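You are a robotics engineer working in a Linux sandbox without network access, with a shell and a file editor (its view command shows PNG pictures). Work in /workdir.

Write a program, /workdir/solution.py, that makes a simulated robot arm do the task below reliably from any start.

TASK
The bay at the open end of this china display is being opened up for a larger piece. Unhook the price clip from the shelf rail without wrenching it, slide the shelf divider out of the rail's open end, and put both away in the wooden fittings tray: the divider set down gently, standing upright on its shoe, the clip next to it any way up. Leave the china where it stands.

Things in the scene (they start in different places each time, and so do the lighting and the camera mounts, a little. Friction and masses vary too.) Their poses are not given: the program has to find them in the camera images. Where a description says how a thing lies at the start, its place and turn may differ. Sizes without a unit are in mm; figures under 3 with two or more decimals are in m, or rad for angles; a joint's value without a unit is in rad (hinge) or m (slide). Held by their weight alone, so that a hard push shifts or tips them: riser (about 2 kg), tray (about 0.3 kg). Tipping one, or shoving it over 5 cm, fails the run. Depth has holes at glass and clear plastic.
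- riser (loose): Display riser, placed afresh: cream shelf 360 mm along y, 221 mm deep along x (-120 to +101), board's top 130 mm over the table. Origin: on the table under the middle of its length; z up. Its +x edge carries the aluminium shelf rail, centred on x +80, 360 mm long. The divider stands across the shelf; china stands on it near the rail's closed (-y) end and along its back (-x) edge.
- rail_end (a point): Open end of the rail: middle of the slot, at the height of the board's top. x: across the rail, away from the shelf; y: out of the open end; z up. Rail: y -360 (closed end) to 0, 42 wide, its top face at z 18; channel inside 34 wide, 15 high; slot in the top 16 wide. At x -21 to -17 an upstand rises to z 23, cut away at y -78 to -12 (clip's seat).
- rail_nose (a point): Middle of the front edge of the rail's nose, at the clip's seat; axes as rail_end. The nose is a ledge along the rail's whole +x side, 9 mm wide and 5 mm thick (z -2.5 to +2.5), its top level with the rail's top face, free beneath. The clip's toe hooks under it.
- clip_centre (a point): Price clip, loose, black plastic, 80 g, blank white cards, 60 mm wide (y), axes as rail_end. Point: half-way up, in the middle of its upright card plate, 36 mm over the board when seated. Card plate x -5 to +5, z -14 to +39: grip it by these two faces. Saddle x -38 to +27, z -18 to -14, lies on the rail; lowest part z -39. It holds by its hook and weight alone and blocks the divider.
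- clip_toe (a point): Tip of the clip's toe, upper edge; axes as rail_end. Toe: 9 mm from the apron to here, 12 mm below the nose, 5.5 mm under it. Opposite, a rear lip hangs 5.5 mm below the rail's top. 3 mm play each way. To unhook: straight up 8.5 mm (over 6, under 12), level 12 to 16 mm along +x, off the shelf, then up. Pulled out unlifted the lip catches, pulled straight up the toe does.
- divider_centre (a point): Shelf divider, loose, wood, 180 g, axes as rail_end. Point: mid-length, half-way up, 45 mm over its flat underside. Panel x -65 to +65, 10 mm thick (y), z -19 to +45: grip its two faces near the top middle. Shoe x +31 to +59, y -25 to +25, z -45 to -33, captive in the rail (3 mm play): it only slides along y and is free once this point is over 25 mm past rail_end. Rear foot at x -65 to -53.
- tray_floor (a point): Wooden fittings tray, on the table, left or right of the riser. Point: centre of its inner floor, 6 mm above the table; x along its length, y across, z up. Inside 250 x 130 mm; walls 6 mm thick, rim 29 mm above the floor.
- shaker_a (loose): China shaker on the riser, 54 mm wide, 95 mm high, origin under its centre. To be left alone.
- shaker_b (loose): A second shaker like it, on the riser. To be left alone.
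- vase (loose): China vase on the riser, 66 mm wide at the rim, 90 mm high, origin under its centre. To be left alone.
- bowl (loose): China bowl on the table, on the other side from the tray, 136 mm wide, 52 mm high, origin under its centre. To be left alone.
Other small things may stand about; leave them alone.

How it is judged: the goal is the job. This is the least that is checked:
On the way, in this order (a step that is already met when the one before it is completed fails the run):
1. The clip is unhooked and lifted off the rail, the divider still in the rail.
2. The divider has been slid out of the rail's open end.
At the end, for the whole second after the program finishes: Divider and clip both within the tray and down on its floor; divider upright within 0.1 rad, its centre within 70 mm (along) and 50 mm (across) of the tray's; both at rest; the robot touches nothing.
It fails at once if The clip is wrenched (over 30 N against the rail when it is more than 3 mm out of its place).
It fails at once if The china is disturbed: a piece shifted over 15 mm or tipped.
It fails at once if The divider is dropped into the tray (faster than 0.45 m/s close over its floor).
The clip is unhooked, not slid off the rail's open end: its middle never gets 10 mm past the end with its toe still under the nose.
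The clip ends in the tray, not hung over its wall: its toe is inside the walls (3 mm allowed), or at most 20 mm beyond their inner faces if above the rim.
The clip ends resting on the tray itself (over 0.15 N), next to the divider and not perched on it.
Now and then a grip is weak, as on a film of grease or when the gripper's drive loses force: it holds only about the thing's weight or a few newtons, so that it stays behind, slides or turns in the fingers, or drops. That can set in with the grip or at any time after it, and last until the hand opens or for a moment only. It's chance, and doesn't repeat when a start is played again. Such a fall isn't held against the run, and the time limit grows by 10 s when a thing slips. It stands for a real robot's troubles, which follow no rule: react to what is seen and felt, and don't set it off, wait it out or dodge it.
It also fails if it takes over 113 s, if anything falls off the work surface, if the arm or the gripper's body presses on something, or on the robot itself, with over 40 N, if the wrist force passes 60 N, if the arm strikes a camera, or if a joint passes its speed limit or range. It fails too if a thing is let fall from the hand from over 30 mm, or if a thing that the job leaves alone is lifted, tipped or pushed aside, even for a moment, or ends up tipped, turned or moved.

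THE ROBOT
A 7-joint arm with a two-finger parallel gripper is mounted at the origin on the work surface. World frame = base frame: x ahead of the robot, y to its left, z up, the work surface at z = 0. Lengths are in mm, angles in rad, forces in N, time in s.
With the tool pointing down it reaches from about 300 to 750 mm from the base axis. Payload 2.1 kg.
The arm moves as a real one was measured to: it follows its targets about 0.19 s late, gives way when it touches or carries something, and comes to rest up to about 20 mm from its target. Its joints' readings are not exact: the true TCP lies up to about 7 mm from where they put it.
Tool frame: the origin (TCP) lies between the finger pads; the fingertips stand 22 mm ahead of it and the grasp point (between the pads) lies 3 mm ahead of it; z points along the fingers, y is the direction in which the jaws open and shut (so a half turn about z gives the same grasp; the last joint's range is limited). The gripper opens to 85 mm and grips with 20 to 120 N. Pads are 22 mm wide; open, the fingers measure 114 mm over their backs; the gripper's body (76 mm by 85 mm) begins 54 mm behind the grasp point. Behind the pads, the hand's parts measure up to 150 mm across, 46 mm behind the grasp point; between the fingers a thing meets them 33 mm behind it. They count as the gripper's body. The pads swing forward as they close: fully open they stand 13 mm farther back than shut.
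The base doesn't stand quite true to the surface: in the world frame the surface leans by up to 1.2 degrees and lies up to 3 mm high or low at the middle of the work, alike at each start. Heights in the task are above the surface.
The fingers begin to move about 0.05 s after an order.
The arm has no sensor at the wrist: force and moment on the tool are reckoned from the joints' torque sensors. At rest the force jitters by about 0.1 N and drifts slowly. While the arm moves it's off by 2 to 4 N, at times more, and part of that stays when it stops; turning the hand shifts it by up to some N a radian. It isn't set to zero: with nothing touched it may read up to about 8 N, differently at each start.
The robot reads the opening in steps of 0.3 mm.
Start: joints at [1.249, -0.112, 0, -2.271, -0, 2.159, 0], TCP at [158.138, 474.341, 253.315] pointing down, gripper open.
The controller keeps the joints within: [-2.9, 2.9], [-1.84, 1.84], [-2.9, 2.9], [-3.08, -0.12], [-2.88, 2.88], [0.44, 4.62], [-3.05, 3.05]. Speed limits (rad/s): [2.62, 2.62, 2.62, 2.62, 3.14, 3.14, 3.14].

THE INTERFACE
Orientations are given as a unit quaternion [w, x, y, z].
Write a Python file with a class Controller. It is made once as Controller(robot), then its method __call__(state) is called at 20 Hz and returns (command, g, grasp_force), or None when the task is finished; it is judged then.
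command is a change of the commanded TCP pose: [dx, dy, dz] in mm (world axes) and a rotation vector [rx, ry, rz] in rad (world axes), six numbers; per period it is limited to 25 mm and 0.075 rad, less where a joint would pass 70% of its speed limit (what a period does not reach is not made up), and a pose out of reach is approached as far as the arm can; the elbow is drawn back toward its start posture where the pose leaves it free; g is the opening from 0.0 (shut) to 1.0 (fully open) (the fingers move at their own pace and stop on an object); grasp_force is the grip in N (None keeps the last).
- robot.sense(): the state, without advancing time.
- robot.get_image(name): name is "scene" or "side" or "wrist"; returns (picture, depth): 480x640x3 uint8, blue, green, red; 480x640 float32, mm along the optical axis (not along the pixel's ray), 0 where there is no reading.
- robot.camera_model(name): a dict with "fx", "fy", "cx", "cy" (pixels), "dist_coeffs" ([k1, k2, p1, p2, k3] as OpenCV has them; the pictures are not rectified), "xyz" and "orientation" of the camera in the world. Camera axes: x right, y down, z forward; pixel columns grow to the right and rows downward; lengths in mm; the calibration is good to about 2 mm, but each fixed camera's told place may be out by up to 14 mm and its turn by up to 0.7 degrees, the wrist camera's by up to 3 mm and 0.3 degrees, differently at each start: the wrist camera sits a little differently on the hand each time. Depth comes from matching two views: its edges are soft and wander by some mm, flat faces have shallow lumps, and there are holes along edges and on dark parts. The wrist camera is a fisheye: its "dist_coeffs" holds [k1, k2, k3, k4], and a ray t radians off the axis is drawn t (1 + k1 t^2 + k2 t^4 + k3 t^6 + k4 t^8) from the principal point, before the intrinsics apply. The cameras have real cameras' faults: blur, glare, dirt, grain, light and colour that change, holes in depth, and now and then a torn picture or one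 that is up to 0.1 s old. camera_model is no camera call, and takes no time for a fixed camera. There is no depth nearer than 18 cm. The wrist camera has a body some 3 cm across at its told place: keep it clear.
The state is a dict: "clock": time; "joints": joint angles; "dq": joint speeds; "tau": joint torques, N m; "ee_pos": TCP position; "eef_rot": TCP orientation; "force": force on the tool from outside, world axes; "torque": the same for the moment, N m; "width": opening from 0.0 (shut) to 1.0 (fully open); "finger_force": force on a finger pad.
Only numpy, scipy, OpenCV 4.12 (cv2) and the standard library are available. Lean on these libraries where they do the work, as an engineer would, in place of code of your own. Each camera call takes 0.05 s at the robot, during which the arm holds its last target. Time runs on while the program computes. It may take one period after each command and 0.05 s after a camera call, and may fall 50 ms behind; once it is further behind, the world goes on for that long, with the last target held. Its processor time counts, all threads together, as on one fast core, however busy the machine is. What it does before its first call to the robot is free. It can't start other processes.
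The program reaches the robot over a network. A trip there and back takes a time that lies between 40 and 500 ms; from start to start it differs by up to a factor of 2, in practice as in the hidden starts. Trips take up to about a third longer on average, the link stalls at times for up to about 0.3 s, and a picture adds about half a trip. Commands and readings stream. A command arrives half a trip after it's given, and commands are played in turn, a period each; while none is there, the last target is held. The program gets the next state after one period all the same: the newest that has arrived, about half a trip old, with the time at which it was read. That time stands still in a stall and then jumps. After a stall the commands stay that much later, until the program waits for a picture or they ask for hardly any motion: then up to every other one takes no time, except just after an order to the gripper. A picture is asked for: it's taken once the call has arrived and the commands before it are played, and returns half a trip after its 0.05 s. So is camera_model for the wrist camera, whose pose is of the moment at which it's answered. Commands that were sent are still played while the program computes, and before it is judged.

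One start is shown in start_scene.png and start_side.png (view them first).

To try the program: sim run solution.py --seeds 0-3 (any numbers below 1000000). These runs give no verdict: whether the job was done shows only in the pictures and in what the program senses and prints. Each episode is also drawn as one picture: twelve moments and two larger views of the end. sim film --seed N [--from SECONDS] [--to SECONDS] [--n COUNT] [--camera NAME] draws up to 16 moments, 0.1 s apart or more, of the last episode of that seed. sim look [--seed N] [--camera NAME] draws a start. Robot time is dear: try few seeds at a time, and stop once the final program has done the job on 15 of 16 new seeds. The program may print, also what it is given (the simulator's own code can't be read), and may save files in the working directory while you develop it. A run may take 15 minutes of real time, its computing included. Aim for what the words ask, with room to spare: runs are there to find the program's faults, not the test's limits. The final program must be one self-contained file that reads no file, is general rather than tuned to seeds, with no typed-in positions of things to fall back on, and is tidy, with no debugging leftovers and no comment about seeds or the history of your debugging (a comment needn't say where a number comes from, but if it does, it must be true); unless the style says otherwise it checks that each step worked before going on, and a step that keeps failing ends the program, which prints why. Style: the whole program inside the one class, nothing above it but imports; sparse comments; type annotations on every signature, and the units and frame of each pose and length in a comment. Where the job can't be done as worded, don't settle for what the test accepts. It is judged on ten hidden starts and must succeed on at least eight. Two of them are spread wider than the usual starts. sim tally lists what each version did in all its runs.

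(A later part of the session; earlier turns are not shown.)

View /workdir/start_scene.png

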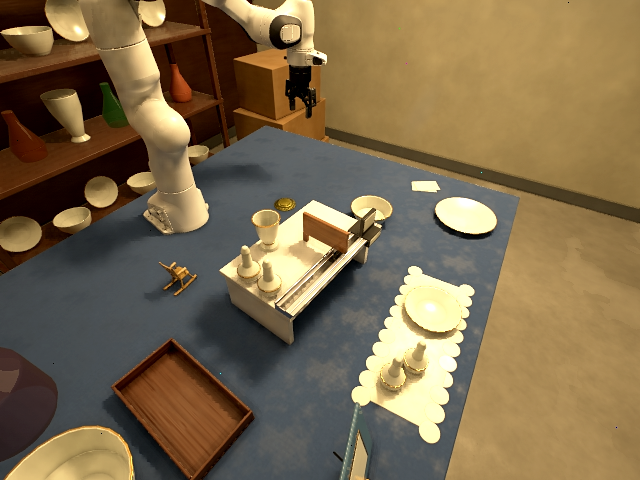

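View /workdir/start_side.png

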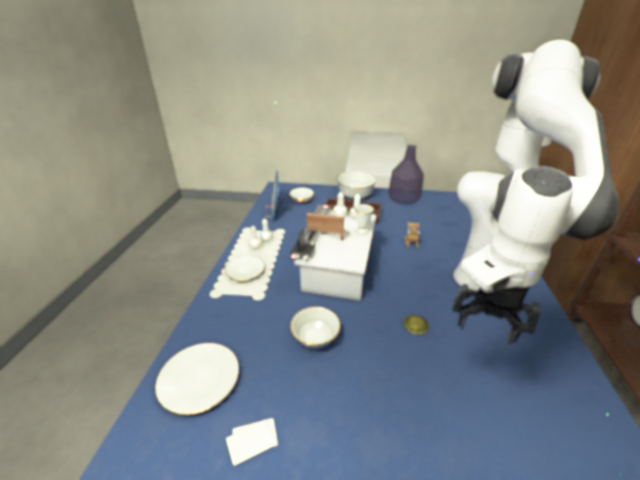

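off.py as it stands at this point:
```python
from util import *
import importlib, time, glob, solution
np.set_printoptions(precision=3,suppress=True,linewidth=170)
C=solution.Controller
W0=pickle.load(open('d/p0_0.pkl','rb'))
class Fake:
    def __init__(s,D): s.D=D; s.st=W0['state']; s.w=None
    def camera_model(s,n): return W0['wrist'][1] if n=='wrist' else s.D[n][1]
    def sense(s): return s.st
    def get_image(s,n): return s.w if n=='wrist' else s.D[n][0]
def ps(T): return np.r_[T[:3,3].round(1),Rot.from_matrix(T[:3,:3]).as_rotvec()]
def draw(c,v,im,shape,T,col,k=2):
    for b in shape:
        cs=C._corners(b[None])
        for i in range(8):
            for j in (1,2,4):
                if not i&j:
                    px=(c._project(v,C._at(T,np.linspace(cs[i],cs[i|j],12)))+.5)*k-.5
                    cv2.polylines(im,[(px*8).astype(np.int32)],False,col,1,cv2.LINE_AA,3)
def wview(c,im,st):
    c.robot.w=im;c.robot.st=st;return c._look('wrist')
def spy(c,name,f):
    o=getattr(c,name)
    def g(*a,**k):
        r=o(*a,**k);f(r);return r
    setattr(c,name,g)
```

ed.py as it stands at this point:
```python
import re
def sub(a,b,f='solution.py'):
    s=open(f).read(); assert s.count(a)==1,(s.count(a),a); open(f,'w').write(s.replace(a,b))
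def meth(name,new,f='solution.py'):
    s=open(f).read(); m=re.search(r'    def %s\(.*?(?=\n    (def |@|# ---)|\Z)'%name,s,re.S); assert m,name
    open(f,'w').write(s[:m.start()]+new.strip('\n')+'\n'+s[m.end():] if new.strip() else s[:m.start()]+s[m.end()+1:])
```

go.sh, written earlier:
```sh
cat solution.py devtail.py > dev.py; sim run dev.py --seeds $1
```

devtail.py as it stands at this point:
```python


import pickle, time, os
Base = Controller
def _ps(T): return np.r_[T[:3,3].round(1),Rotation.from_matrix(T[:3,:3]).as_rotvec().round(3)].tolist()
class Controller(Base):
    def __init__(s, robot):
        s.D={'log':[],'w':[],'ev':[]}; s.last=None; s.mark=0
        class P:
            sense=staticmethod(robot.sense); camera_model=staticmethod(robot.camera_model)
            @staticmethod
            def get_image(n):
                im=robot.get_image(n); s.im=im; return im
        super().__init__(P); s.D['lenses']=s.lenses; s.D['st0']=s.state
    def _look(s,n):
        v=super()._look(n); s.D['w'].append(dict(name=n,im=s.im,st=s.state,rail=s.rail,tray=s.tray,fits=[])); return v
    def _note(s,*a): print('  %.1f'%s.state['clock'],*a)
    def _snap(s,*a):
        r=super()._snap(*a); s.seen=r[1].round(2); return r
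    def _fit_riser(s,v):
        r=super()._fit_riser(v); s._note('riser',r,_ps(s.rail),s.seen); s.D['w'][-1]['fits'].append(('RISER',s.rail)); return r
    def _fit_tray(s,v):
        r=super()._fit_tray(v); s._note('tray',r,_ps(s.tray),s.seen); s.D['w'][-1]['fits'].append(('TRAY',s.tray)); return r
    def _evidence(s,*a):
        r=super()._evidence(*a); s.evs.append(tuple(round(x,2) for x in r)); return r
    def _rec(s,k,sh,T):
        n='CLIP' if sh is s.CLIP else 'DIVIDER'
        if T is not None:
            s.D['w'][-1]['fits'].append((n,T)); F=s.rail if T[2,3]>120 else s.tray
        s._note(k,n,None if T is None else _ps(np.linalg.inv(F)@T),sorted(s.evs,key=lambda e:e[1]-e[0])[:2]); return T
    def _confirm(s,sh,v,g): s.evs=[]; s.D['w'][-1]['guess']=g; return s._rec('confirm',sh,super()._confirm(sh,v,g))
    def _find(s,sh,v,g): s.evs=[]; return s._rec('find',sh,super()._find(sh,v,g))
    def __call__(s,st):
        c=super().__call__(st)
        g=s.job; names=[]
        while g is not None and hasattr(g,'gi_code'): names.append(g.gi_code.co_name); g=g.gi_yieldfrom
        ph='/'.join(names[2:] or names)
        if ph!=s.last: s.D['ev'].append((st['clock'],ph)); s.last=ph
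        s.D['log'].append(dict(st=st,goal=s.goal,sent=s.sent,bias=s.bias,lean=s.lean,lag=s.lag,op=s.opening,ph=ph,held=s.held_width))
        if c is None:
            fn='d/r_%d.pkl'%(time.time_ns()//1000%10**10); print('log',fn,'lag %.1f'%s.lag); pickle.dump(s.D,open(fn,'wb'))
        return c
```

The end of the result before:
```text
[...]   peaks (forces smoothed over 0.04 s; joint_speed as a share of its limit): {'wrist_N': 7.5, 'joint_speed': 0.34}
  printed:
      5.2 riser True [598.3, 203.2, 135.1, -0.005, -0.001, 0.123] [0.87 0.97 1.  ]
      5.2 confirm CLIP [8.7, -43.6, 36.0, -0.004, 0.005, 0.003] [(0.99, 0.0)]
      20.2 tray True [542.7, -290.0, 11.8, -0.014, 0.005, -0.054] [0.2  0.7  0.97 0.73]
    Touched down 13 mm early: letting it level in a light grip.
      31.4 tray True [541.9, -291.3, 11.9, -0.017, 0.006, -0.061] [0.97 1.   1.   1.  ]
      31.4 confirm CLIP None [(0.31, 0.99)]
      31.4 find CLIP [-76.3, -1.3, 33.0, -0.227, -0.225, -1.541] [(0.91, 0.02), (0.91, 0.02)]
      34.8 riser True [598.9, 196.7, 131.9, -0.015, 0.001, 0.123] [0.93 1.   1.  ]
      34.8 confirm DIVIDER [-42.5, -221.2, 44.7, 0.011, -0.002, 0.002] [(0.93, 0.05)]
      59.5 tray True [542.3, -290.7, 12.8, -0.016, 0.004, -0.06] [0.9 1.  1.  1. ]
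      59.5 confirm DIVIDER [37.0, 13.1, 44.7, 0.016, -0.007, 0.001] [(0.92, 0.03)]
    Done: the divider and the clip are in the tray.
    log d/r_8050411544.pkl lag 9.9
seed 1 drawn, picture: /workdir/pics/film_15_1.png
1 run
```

```bash
cd /workdir; cat > pl.py <<'E'
from off import *
import sys
f=sys.argv[1] if len(sys.argv)>1 and sys.argv[1]!='-' else sorted(glob.glob('d/r_*'))[-1]
D=pickle.load(open(f,'rb'));L=D['log'];t0,t1=(map(float,sys.argv[2:4]) if len(sys.argv)>3 else (0,200))
print(' '.join('%.1f:%s'%e for e in D['ev'] if t0<=e[0]<=t1).replace('_',''))
L=[l for l in L if t0<=l['st']['clock']<=t1];t=np.array([l['st']['clock'] for l in L])
rail=[T for w in D['w'] for n,T in w['fits'] if n=='RISER'][0]
P=[C._placed(l['st']['ee_pos'],l['st']['eef_rot']) for l in L]
p=C._into(rail,np.array([T[:3,3] for T in P]));g=C._into(rail,np.array([l['goal'][:3,3] for l in L]))
E=np.array([C._twist(L[max(0,i-round(l['lag']))]['goal'],P[i]) for i,l in enumerate(L)])
pan=[(n,np.c_[p[:,i],g[:,i]]) for i,n in enumerate('xyz')] if t1<200 else [('p',p)]
plot(t,pan+[('err',np.clip(E[:,:3],-8,8)),('rot',np.clip(E[:,3:],-.03,.03)),('bias',[l['bias']*C.LEVER for l in L]),('F',[l['st']['force'] for l in L]),('w ff lag',[[l['st']['width']*85,l['st']['finger_force'],l['lag']] for l in L])],H=190)
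class F2:
    def camera_model(s,n): return D['lenses'][n]
    def sense(s): return s.st
    def get_image(s,n): return s.w
r=F2();r.st=D['st0'];c=C(r);out=[]
for w in D['w']:
    if w['name']!='wrist': continue
    v=wview(c,w['im'],w['st']);o=cv2.resize(v.picture,None,fx=2,fy=2,interpolation=cv2.INTER_CUBIC)
    for n,T in w['fits']: draw(c,v,o,getattr(C,n),T,(0,0,255) if n in('RISER','TRAY') else (0,255,0))
    cv2.putText(o,'%.1f'%w['st']['clock'],(350,110),0,.8,(255,255,255),2);out.append(o[80:700,340:940])
while len(out)%3: out.append(out[0]*0)
cv2.imwrite('m2.png',np.vstack([np.hstack(out[i:i+3]) for i in range(0,len(out),3)]))
E
python3 pl.py; cp m.png m3.png; python3 pl.py - 5 16 >/dev/null
```

View /workdir/pics/film_15_1.png

View /workdir/m3.png

View /workdir/m.png

View /workdir/m2.png

```text
0.3:travel/move 4.3:wristview/wait 4.7:grasp/travel/move 6.1:grasp/settle 7.2:grasp/move 8.5:grasp/settle 9.2:grasp/fingers 9.8:unhook/move 10.6:unhook/settle 10.8:unhook/move 11.9:unhook/settle 13.9:unhook/move 15.2:deliverclip/travel/move 19.3:deliverclip/wristview/wait 19.8:deliverclip/setdown/move 22.2:deliverclip/setdown/settle 22.9:deliverclip/setdown/move 25.3:deliverclip/setdown/wait 25.9:deliverclip/setdown/levelingrip/move 25.9:deliverclip/setdown/levelingrip/wait 26.5:deliverclip/setdown/relax/move 27.2:deliverclip/setdown/relax/wait 27.4:release/fingers 28.1:release/move 29.1:search/travel/move 30.6:search/wristview/wait 31.0:search/travel/move 33.9:search/wristview/wait 34.4:grasp/travel/move 35.6:grasp/settle 36.6:grasp/move 37.9:grasp/settle 38.7:grasp/fingers 39.4:slideout/move 44.4:slideout/settle 44.6:travel/move 49.4:setdown/move 50.6:setdown/settle 51.5:setdown/move 54.7:setdown/wait 55.2:setdown/relax/move 55.9:setdown/relax/wait 56.1:release/fingers 56.8:release/move 57.8:search/travel/move 58.6:search/wristview/wait 59.1:job
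```

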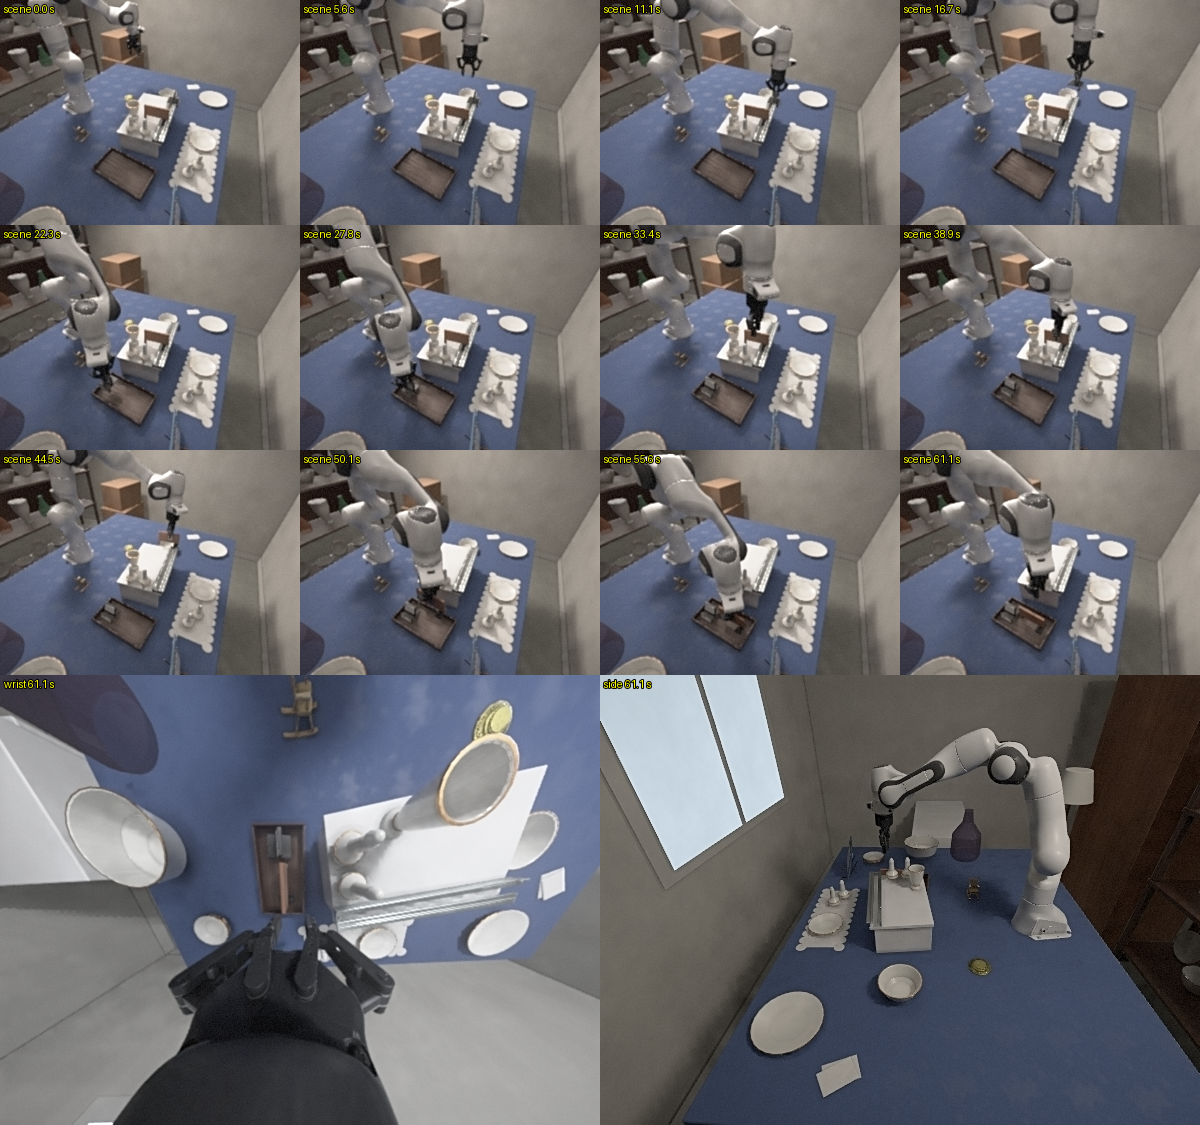

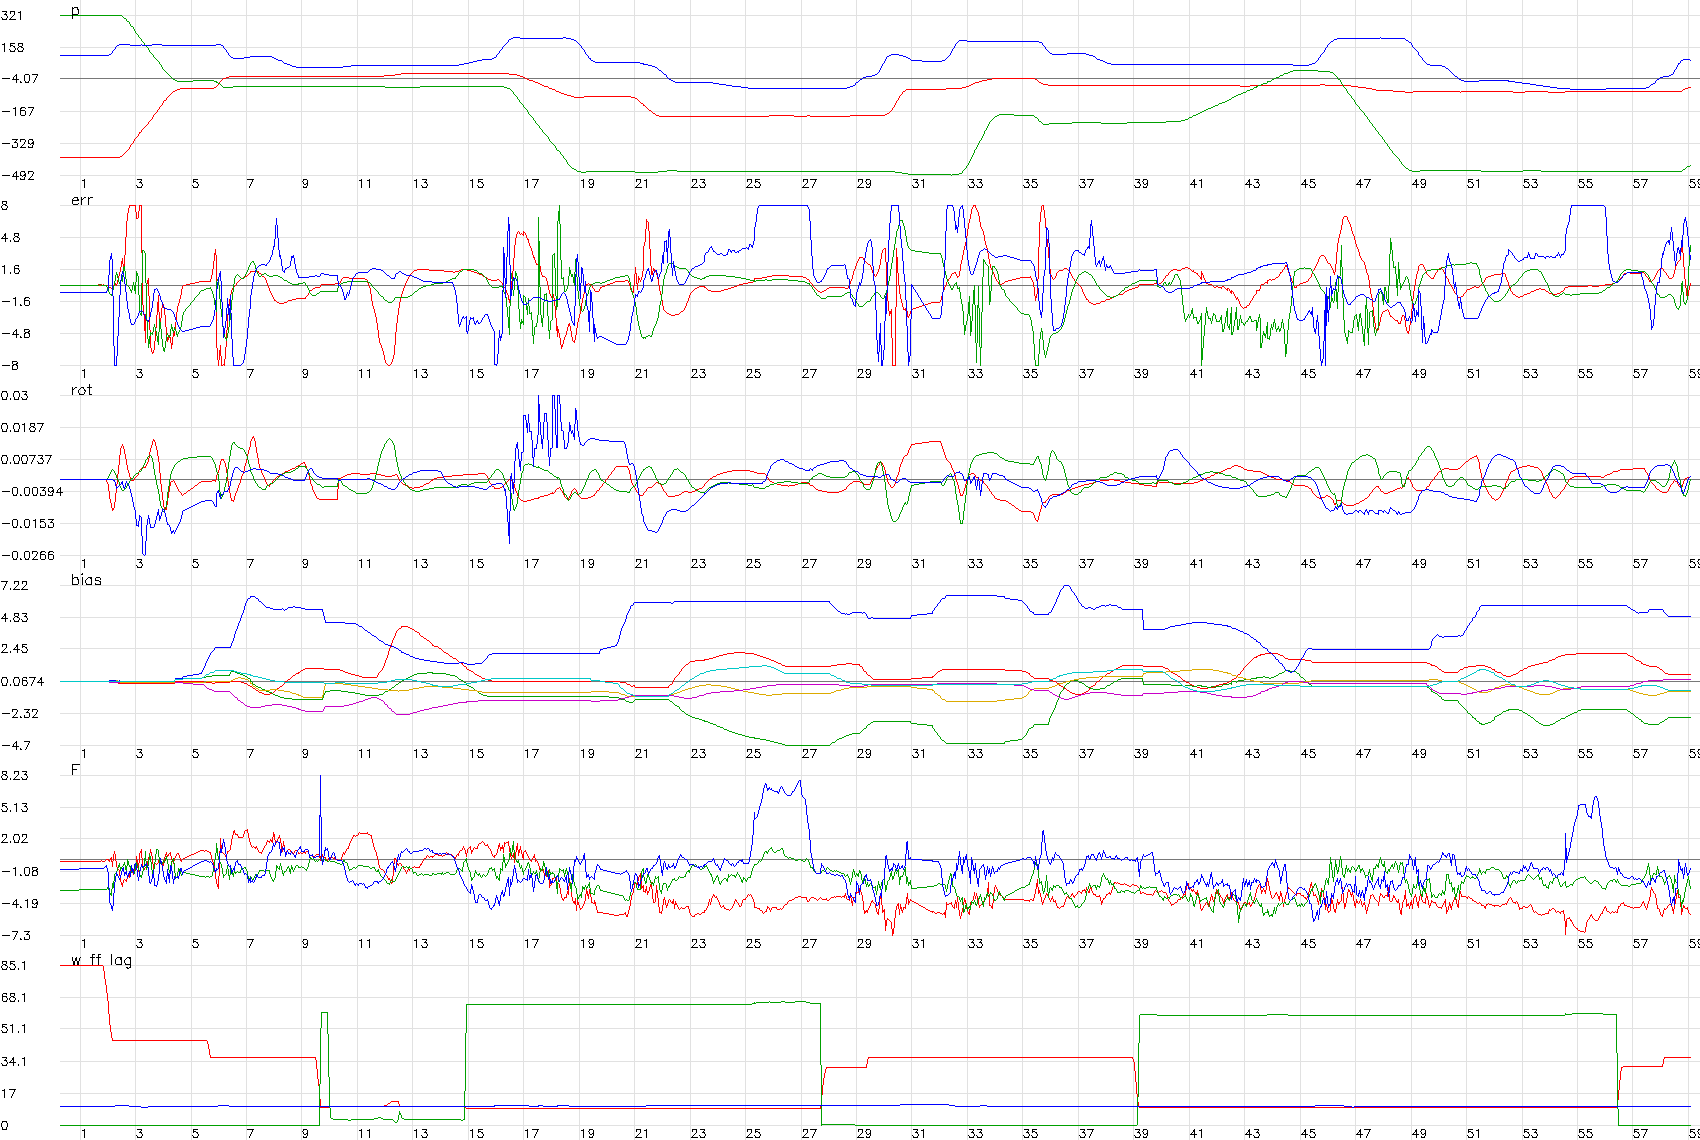

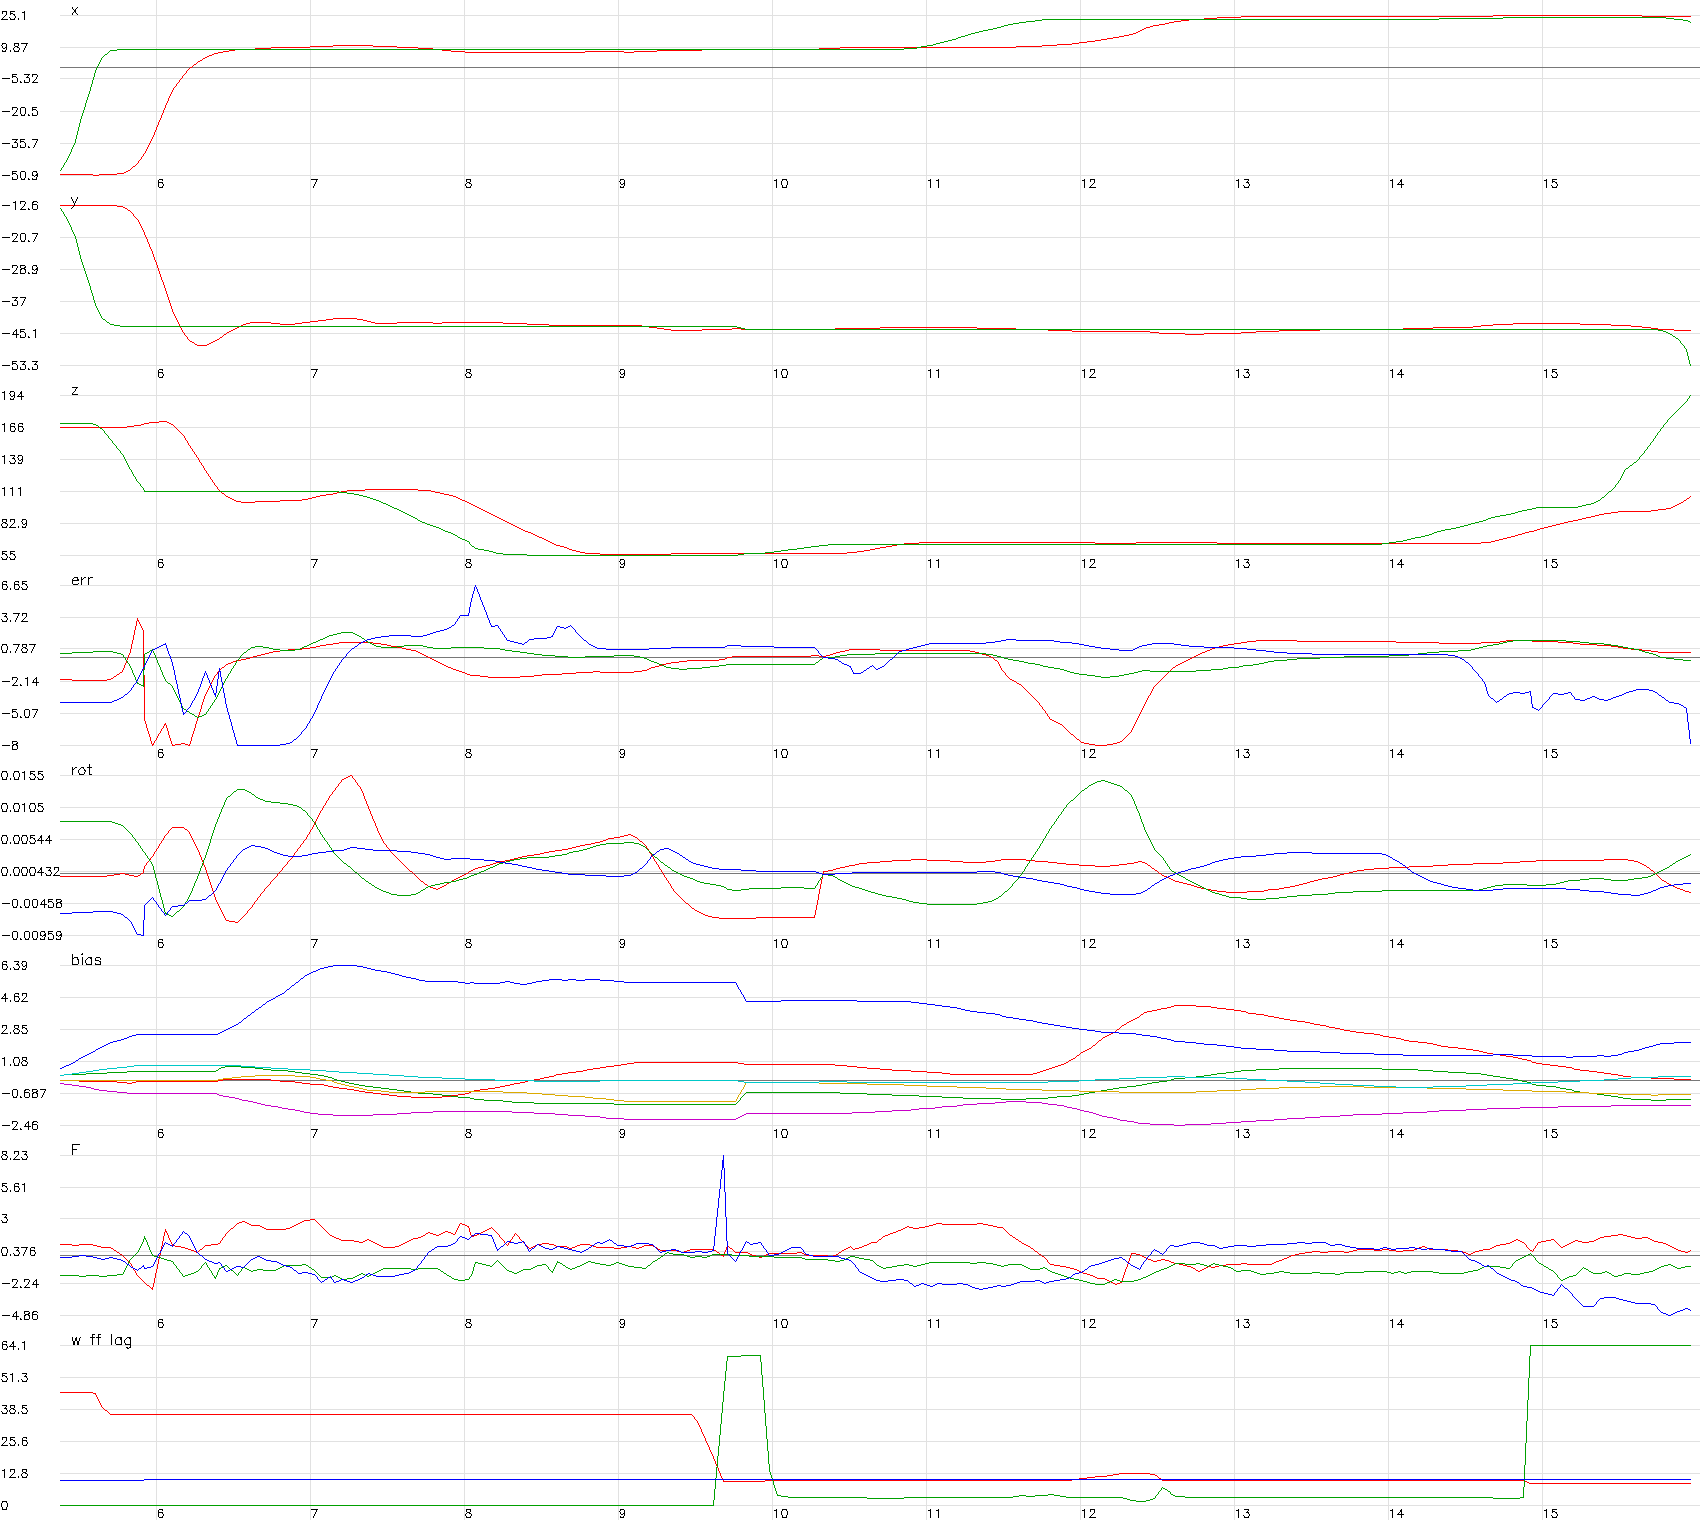

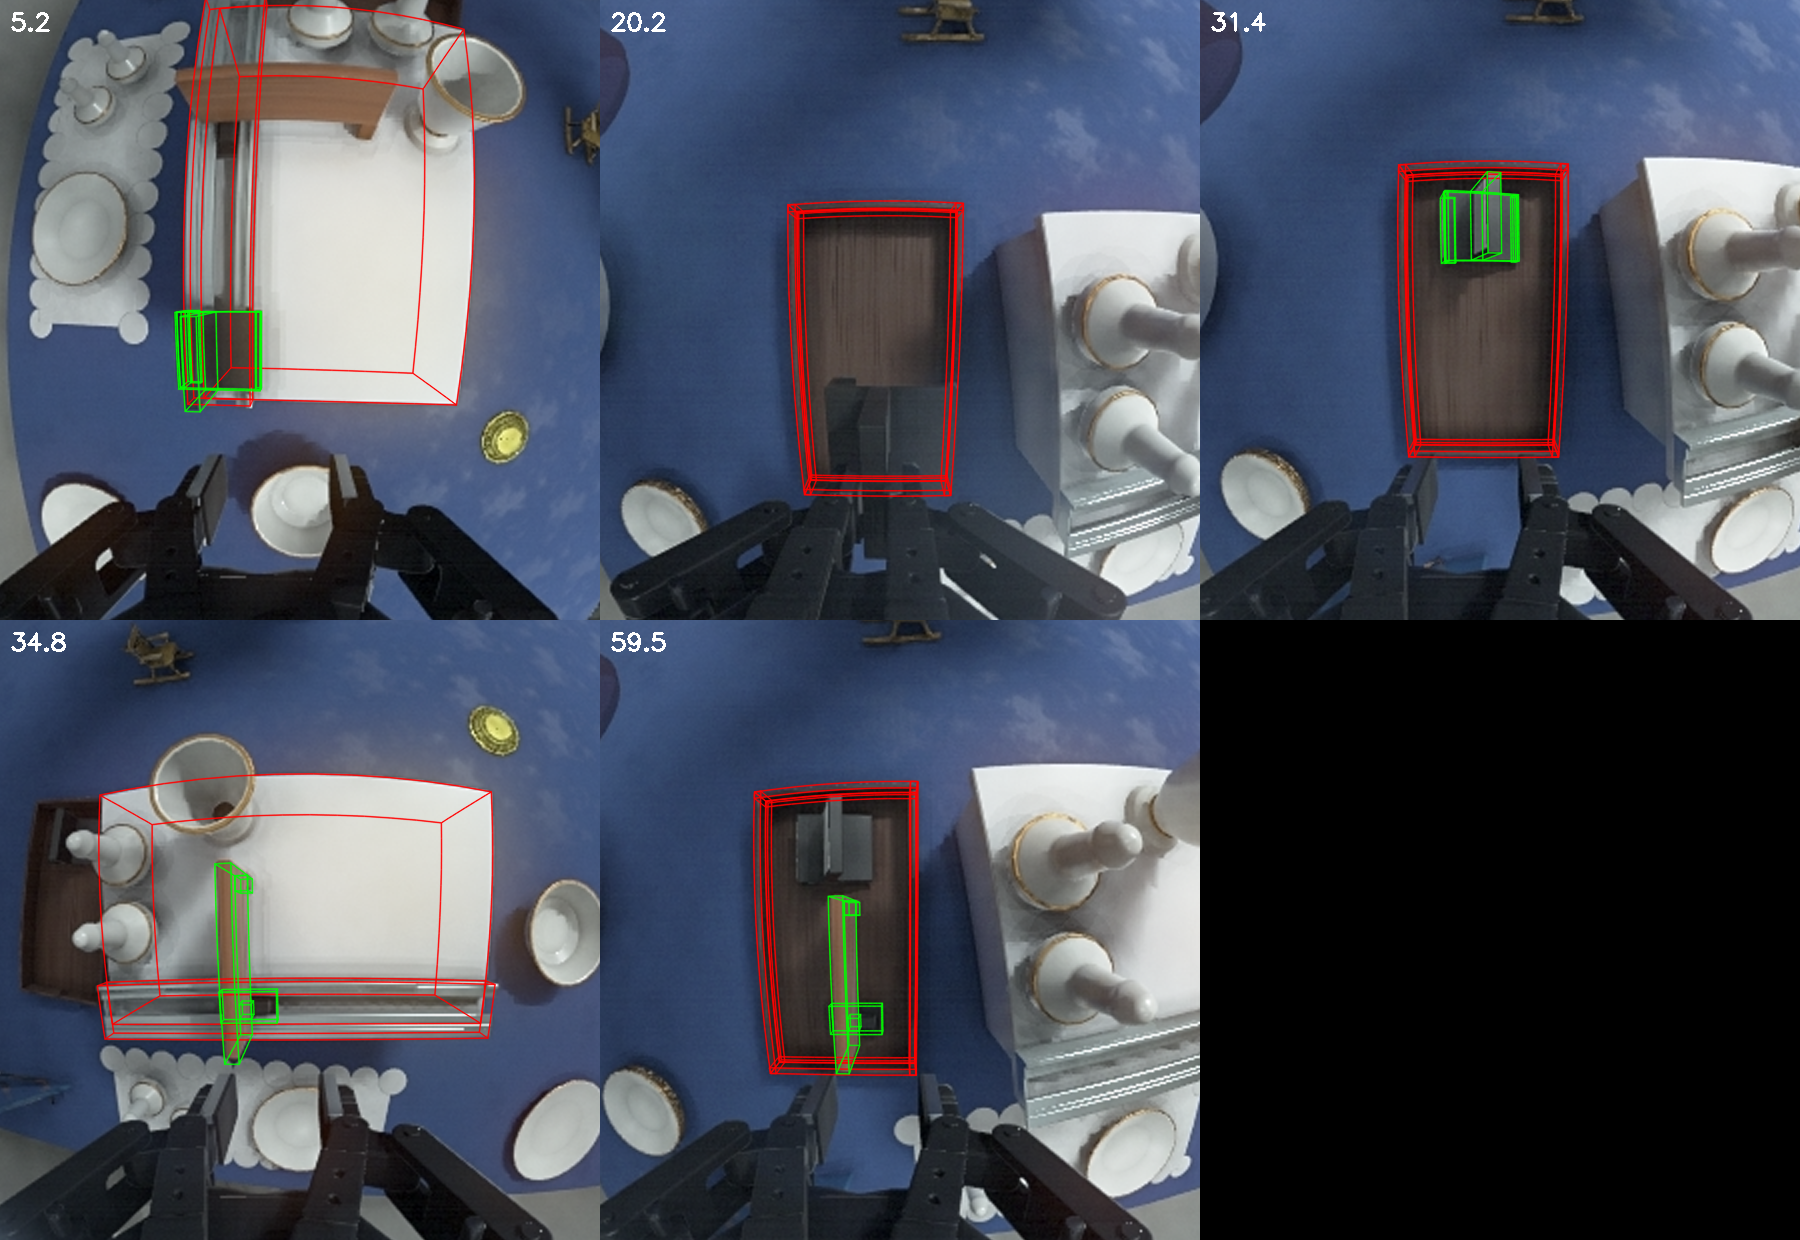

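```bash
cd /workdir; cat > e2.py <<'E'
from ed import *
sub("""        if c is None:
""","""        if c is None:
            L=s.D['log'];on=None
            for l in L:
                w=l['held'] is not None and l['op']==0 and l['st']['finger_force']<25
                if w and on is None: on=l;ff=[]
                if w: ff.append(l['st']['finger_force'])
                if not w and on is not None: print('  WEAK %.1f-%.1f'%(on['st']['clock'],l['st']['clock']),on['ph'],np.round(np.median(ff),1)); on=None
""",'devtail.py')
E
python3 e2.py; sh go.sh 2-6
```

```text
seed 2: ran (60.88 s, 1.38 s of it while the program computed)
  peaks (forces smoothed over 0.04 s; joint_speed as a share of its limit): {'wrist_N': 7.94, 'joint_speed': 0.34}
  printed:
      4.7 riser True [644.7, 241.7, 134.0, -0.005, 0.001, -0.137] [0.9 1.  1. ]
      4.7 confirm CLIP [9.5, -43.2, 36.1, -0.01, 0.003, 0.011] [(0.97, 0.02)]
      20.0 tray True [556.2, -320.8, 10.8, -0.01, 0.008, 0.036] [0.13 0.4  0.93 0.  ]
      31.4 tray True [556.1, -322.0, 11.0, -0.014, 0.008, 0.036] [0.93 1.   1.   1.  ]
      31.4 confirm CLIP None [(0.49, 0.44)]
      31.4 find CLIP [-77.1, 1.6, 33.2, -0.22, -0.225, -1.571] [(0.9, 0.02), (0.9, 0.03)]
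      35.2 riser True [649.8, 236.9, 132.3, -0.009, -0.001, -0.139] [0.93 0.7  1.  ]
      35.2 confirm DIVIDER [-46.8, -174.6, 44.7, 0.003, -0.0, 0.006] [(0.94, 0.02)]
      59.3 tray True [555.7, -321.9, 11.7, -0.013, 0.007, 0.036] [1. 1. 1. 1.]
      59.3 confirm DIVIDER [39.3, -21.2, 44.7, -0.005, 0.002, 0.004] [(0.92, 0.02)]
    Done: the divider and the clip are in the tray.
      WEAK 9.9-26.0 _unhook/_move 15.4
    log d/r_8241727444.pkl lag 9.5
seed 3: ran (53.84 s, 1.45 s of it while the program computed)
  peaks (forces smoothed over 0.04 s; joint_speed as a share of its limit): {'wrist_N': 6.04, 'joint_speed': 0.42}
  printed:
      5.3 riser True [646.1, 215.1, 135.2, -0.003, -0.003, 0.011] [0.83 1.   0.93]
      5.3 confirm CLIP [9.6, -44.5, 35.7, -0.004, 0.002, 0.005] [(0.96, 0.0)]
      18.4 tray True [597.9, 316.2, 11.6, -0.008, -0.005, 0.057] [0.03 1.   1.   1.  ]
      29.0 tray True [598.8, 315.8, 11.6, -0.009, -0.006, 0.056] [0.87 1.   1.   1.  ]
      29.0 confirm CLIP None [(0.51, 0.5)]
      29.0 find CLIP [-74.2, 6.7, 33.2, -0.222, -0.226, -1.56] [(0.92, 0.02), (0.92, 0.02)]
      32.3 riser True [646.4, 213.2, 132.5, -0.013, 0.0, 0.013] [0.73 1.   0.7 ]
      32.3 confirm DIVIDER [-43.8, -216.1, 44.6, 0.003, 0.0, 0.001] [(0.95, 0.03)]
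      52.3 tray True [599.5, 317.2, 13.5, -0.008, -0.009, 0.058] [0.9 1.  1.  1. ]
      52.3 confirm DIVIDER [40.8, -11.8, 44.4, 0.007, 0.0, 0.0] [(0.92, 0.03)]
    Done: the divider and the clip are in the tray.
    log d/r_8225209102.pkl lag 10.4
seed 4: ran (58.89 s, 1.65 s of it while the program computed)
  peaks (forces smoothed over 0.04 s; joint_speed as a share of its limit): {'wrist_N': 6.05, 'joint_speed': 0.35}
  printed:
      5.3 riser True [646.9, 131.4, 131.2, -0.005, -0.001, -0.134] [0.9  0.97 0.87]
      5.3 confirm CLIP [9.7, -44.2, 36.3, 0.005, -0.002, -0.009] [(0.96, 0.01)]
      18.4 tray True [575.8, -338.5, 8.0, -0.014, 0.007, 0.107] [0.   0.63 1.   1.  ]
      29.3 tray True [577.2, -340.5, 9.3, -0.019, 0.005, 0.104] [0.8 1.  1.  1. ]
      29.3 confirm CLIP None [(0.46, 0.5)]
      29.3 find CLIP [-75.7, 3.9, 33.2, -0.22, -0.229, -1.567] [(0.91, 0.01), (0.91, 0.01)]
      32.7 riser True [647.3, 127.8, 128.9, -0.015, -0.001, -0.136] [0.93 1.   0.77]
      32.7 confirm DIVIDER [-45.8, -183.6, 45.0, 0.005, -0.003, 0.003] [(0.95, 0.04)]
      57.3 tray True [575.9, -339.1, 9.2, -0.017, 0.006, 0.105] [0.93 1.   1.   1.  ]
      57.3 confirm DIVIDER [38.4, -15.0, 44.8, 0.003, -0.009, -0.003] [(0.93, 0.02)]
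    Done: the divider and the clip are in the tray.
    log d/r_8228219037.pkl lag 10.4
seed 5: ran (54.27 s, 1.32 s of it while the program computed)
  peaks (forces smoothed over 0.04 s; joint_speed as a share of its limit): {'wrist_N': 9.64, 'joint_speed': 0.34}
  printed:
      5.0 riser True [593.5, 102.2, 132.0, -0.008, 0.001, -0.075] [0.93 1.   1.  ]
      5.0 confirm CLIP [10.1, -45.5, 35.9, -0.007, 0.001, 0.009] [(0.95, 0.01)]
      17.5 tray True [496.1, 413.3, 9.0, -0.002, -0.004, 0.085] [0.03 1.   1.   1.  ]
      28.5 tray True [496.4, 413.9, 9.5, -0.002, -0.006, 0.084] [0.77 1.   1.   1.  ]
      28.5 confirm CLIP None [(0.51, 0.45)]
      28.5 find CLIP [-73.4, 0.8, 33.4, -0.235, -0.222, -1.573] [(0.94, 0.02), (0.94, 0.02)]
      32.2 riser True [593.7, 103.6, 130.6, -0.01, 0.002, -0.077] [0.93 1.   1.  ]
      32.2 confirm DIVIDER [-45.4, -149.9, 44.8, 0.007, 0.002, 0.001] [(0.94, 0.03)]
      52.7 tray True [495.8, 414.2, 10.5, -0.001, -0.006, 0.084] [0.8 1.  1.  1. ]
      52.7 confirm DIVIDER [45.6, -19.2, 44.8, -0.0, -0.009, -0.001] [(0.91, 0.02)]
    Done: the divider and the clip are in the tray.
    log d/r_8223575414.pkl lag 9.5
seed 6: ran (59.26 s, 1.74 s of it while the program computed)
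  peaks (forces smoothed over 0.04 s; joint_speed as a share of its limit): {'wrist_N': 7.77, 'joint_speed': 0.45}
  printed:
      4.8 riser True [567.9, 257.9, 137.2, -0.003, -0.002, -0.05] [0.87 0.97 1.  ]
      4.8 confirm CLIP [9.1, -42.3, 36.1, -0.001, 0.003, 0.011] [(0.96, 0.01)]
      19.5 tray True [470.2, 428.2, 14.3, -0.003, -0.006, 0.092] [0.23 0.63 1.   1.  ]
      30.8 tray True [470.0, 427.0, 13.7, -0.004, -0.006, 0.082] [0.97 1.   1.   1.  ]
      30.8 confirm CLIP None [(0.54, 0.44)]
      30.8 find CLIP [-74.5, 0.7, 33.2, -0.223, -0.231, -1.552] [(0.92, 0.02), (0.92, 0.02)]
      34.9 riser True [570.0, 255.8, 134.7, -0.011, -0.001, -0.05] [0.93 1.   1.  ]
      34.9 confirm DIVIDER [-48.2, -214.4, 44.7, 0.005, 0.003, 0.007] [(0.93, 0.04)]
      57.8 tray True [470.5, 428.4, 13.5, -0.003, -0.006, 0.078] [0.9 1.  1.  1. ]
      57.8 confirm DIVIDER [44.4, 20.2, 44.3, 0.008, -0.003, 0.011] [(0.9, 0.03)]
    Done: the divider and the clip are in the tray.
      WEAK 11.0-25.8 _unhook/_settle 22.8
    log d/r_8340601946.pkl lag 12.2
seed 2 drawn, picture: /workdir/pics/film_20_2.png
seed 3 drawn, picture: /workdir/pics/film_20_3.png
seed 4 drawn, picture: /workdir/pics/film_20_4.png
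seed 5 drawn, picture: /workdir/pics/film_20_5.png
seed 6 drawn, picture: /workdir/pics/film_20_6.png
5 run
```

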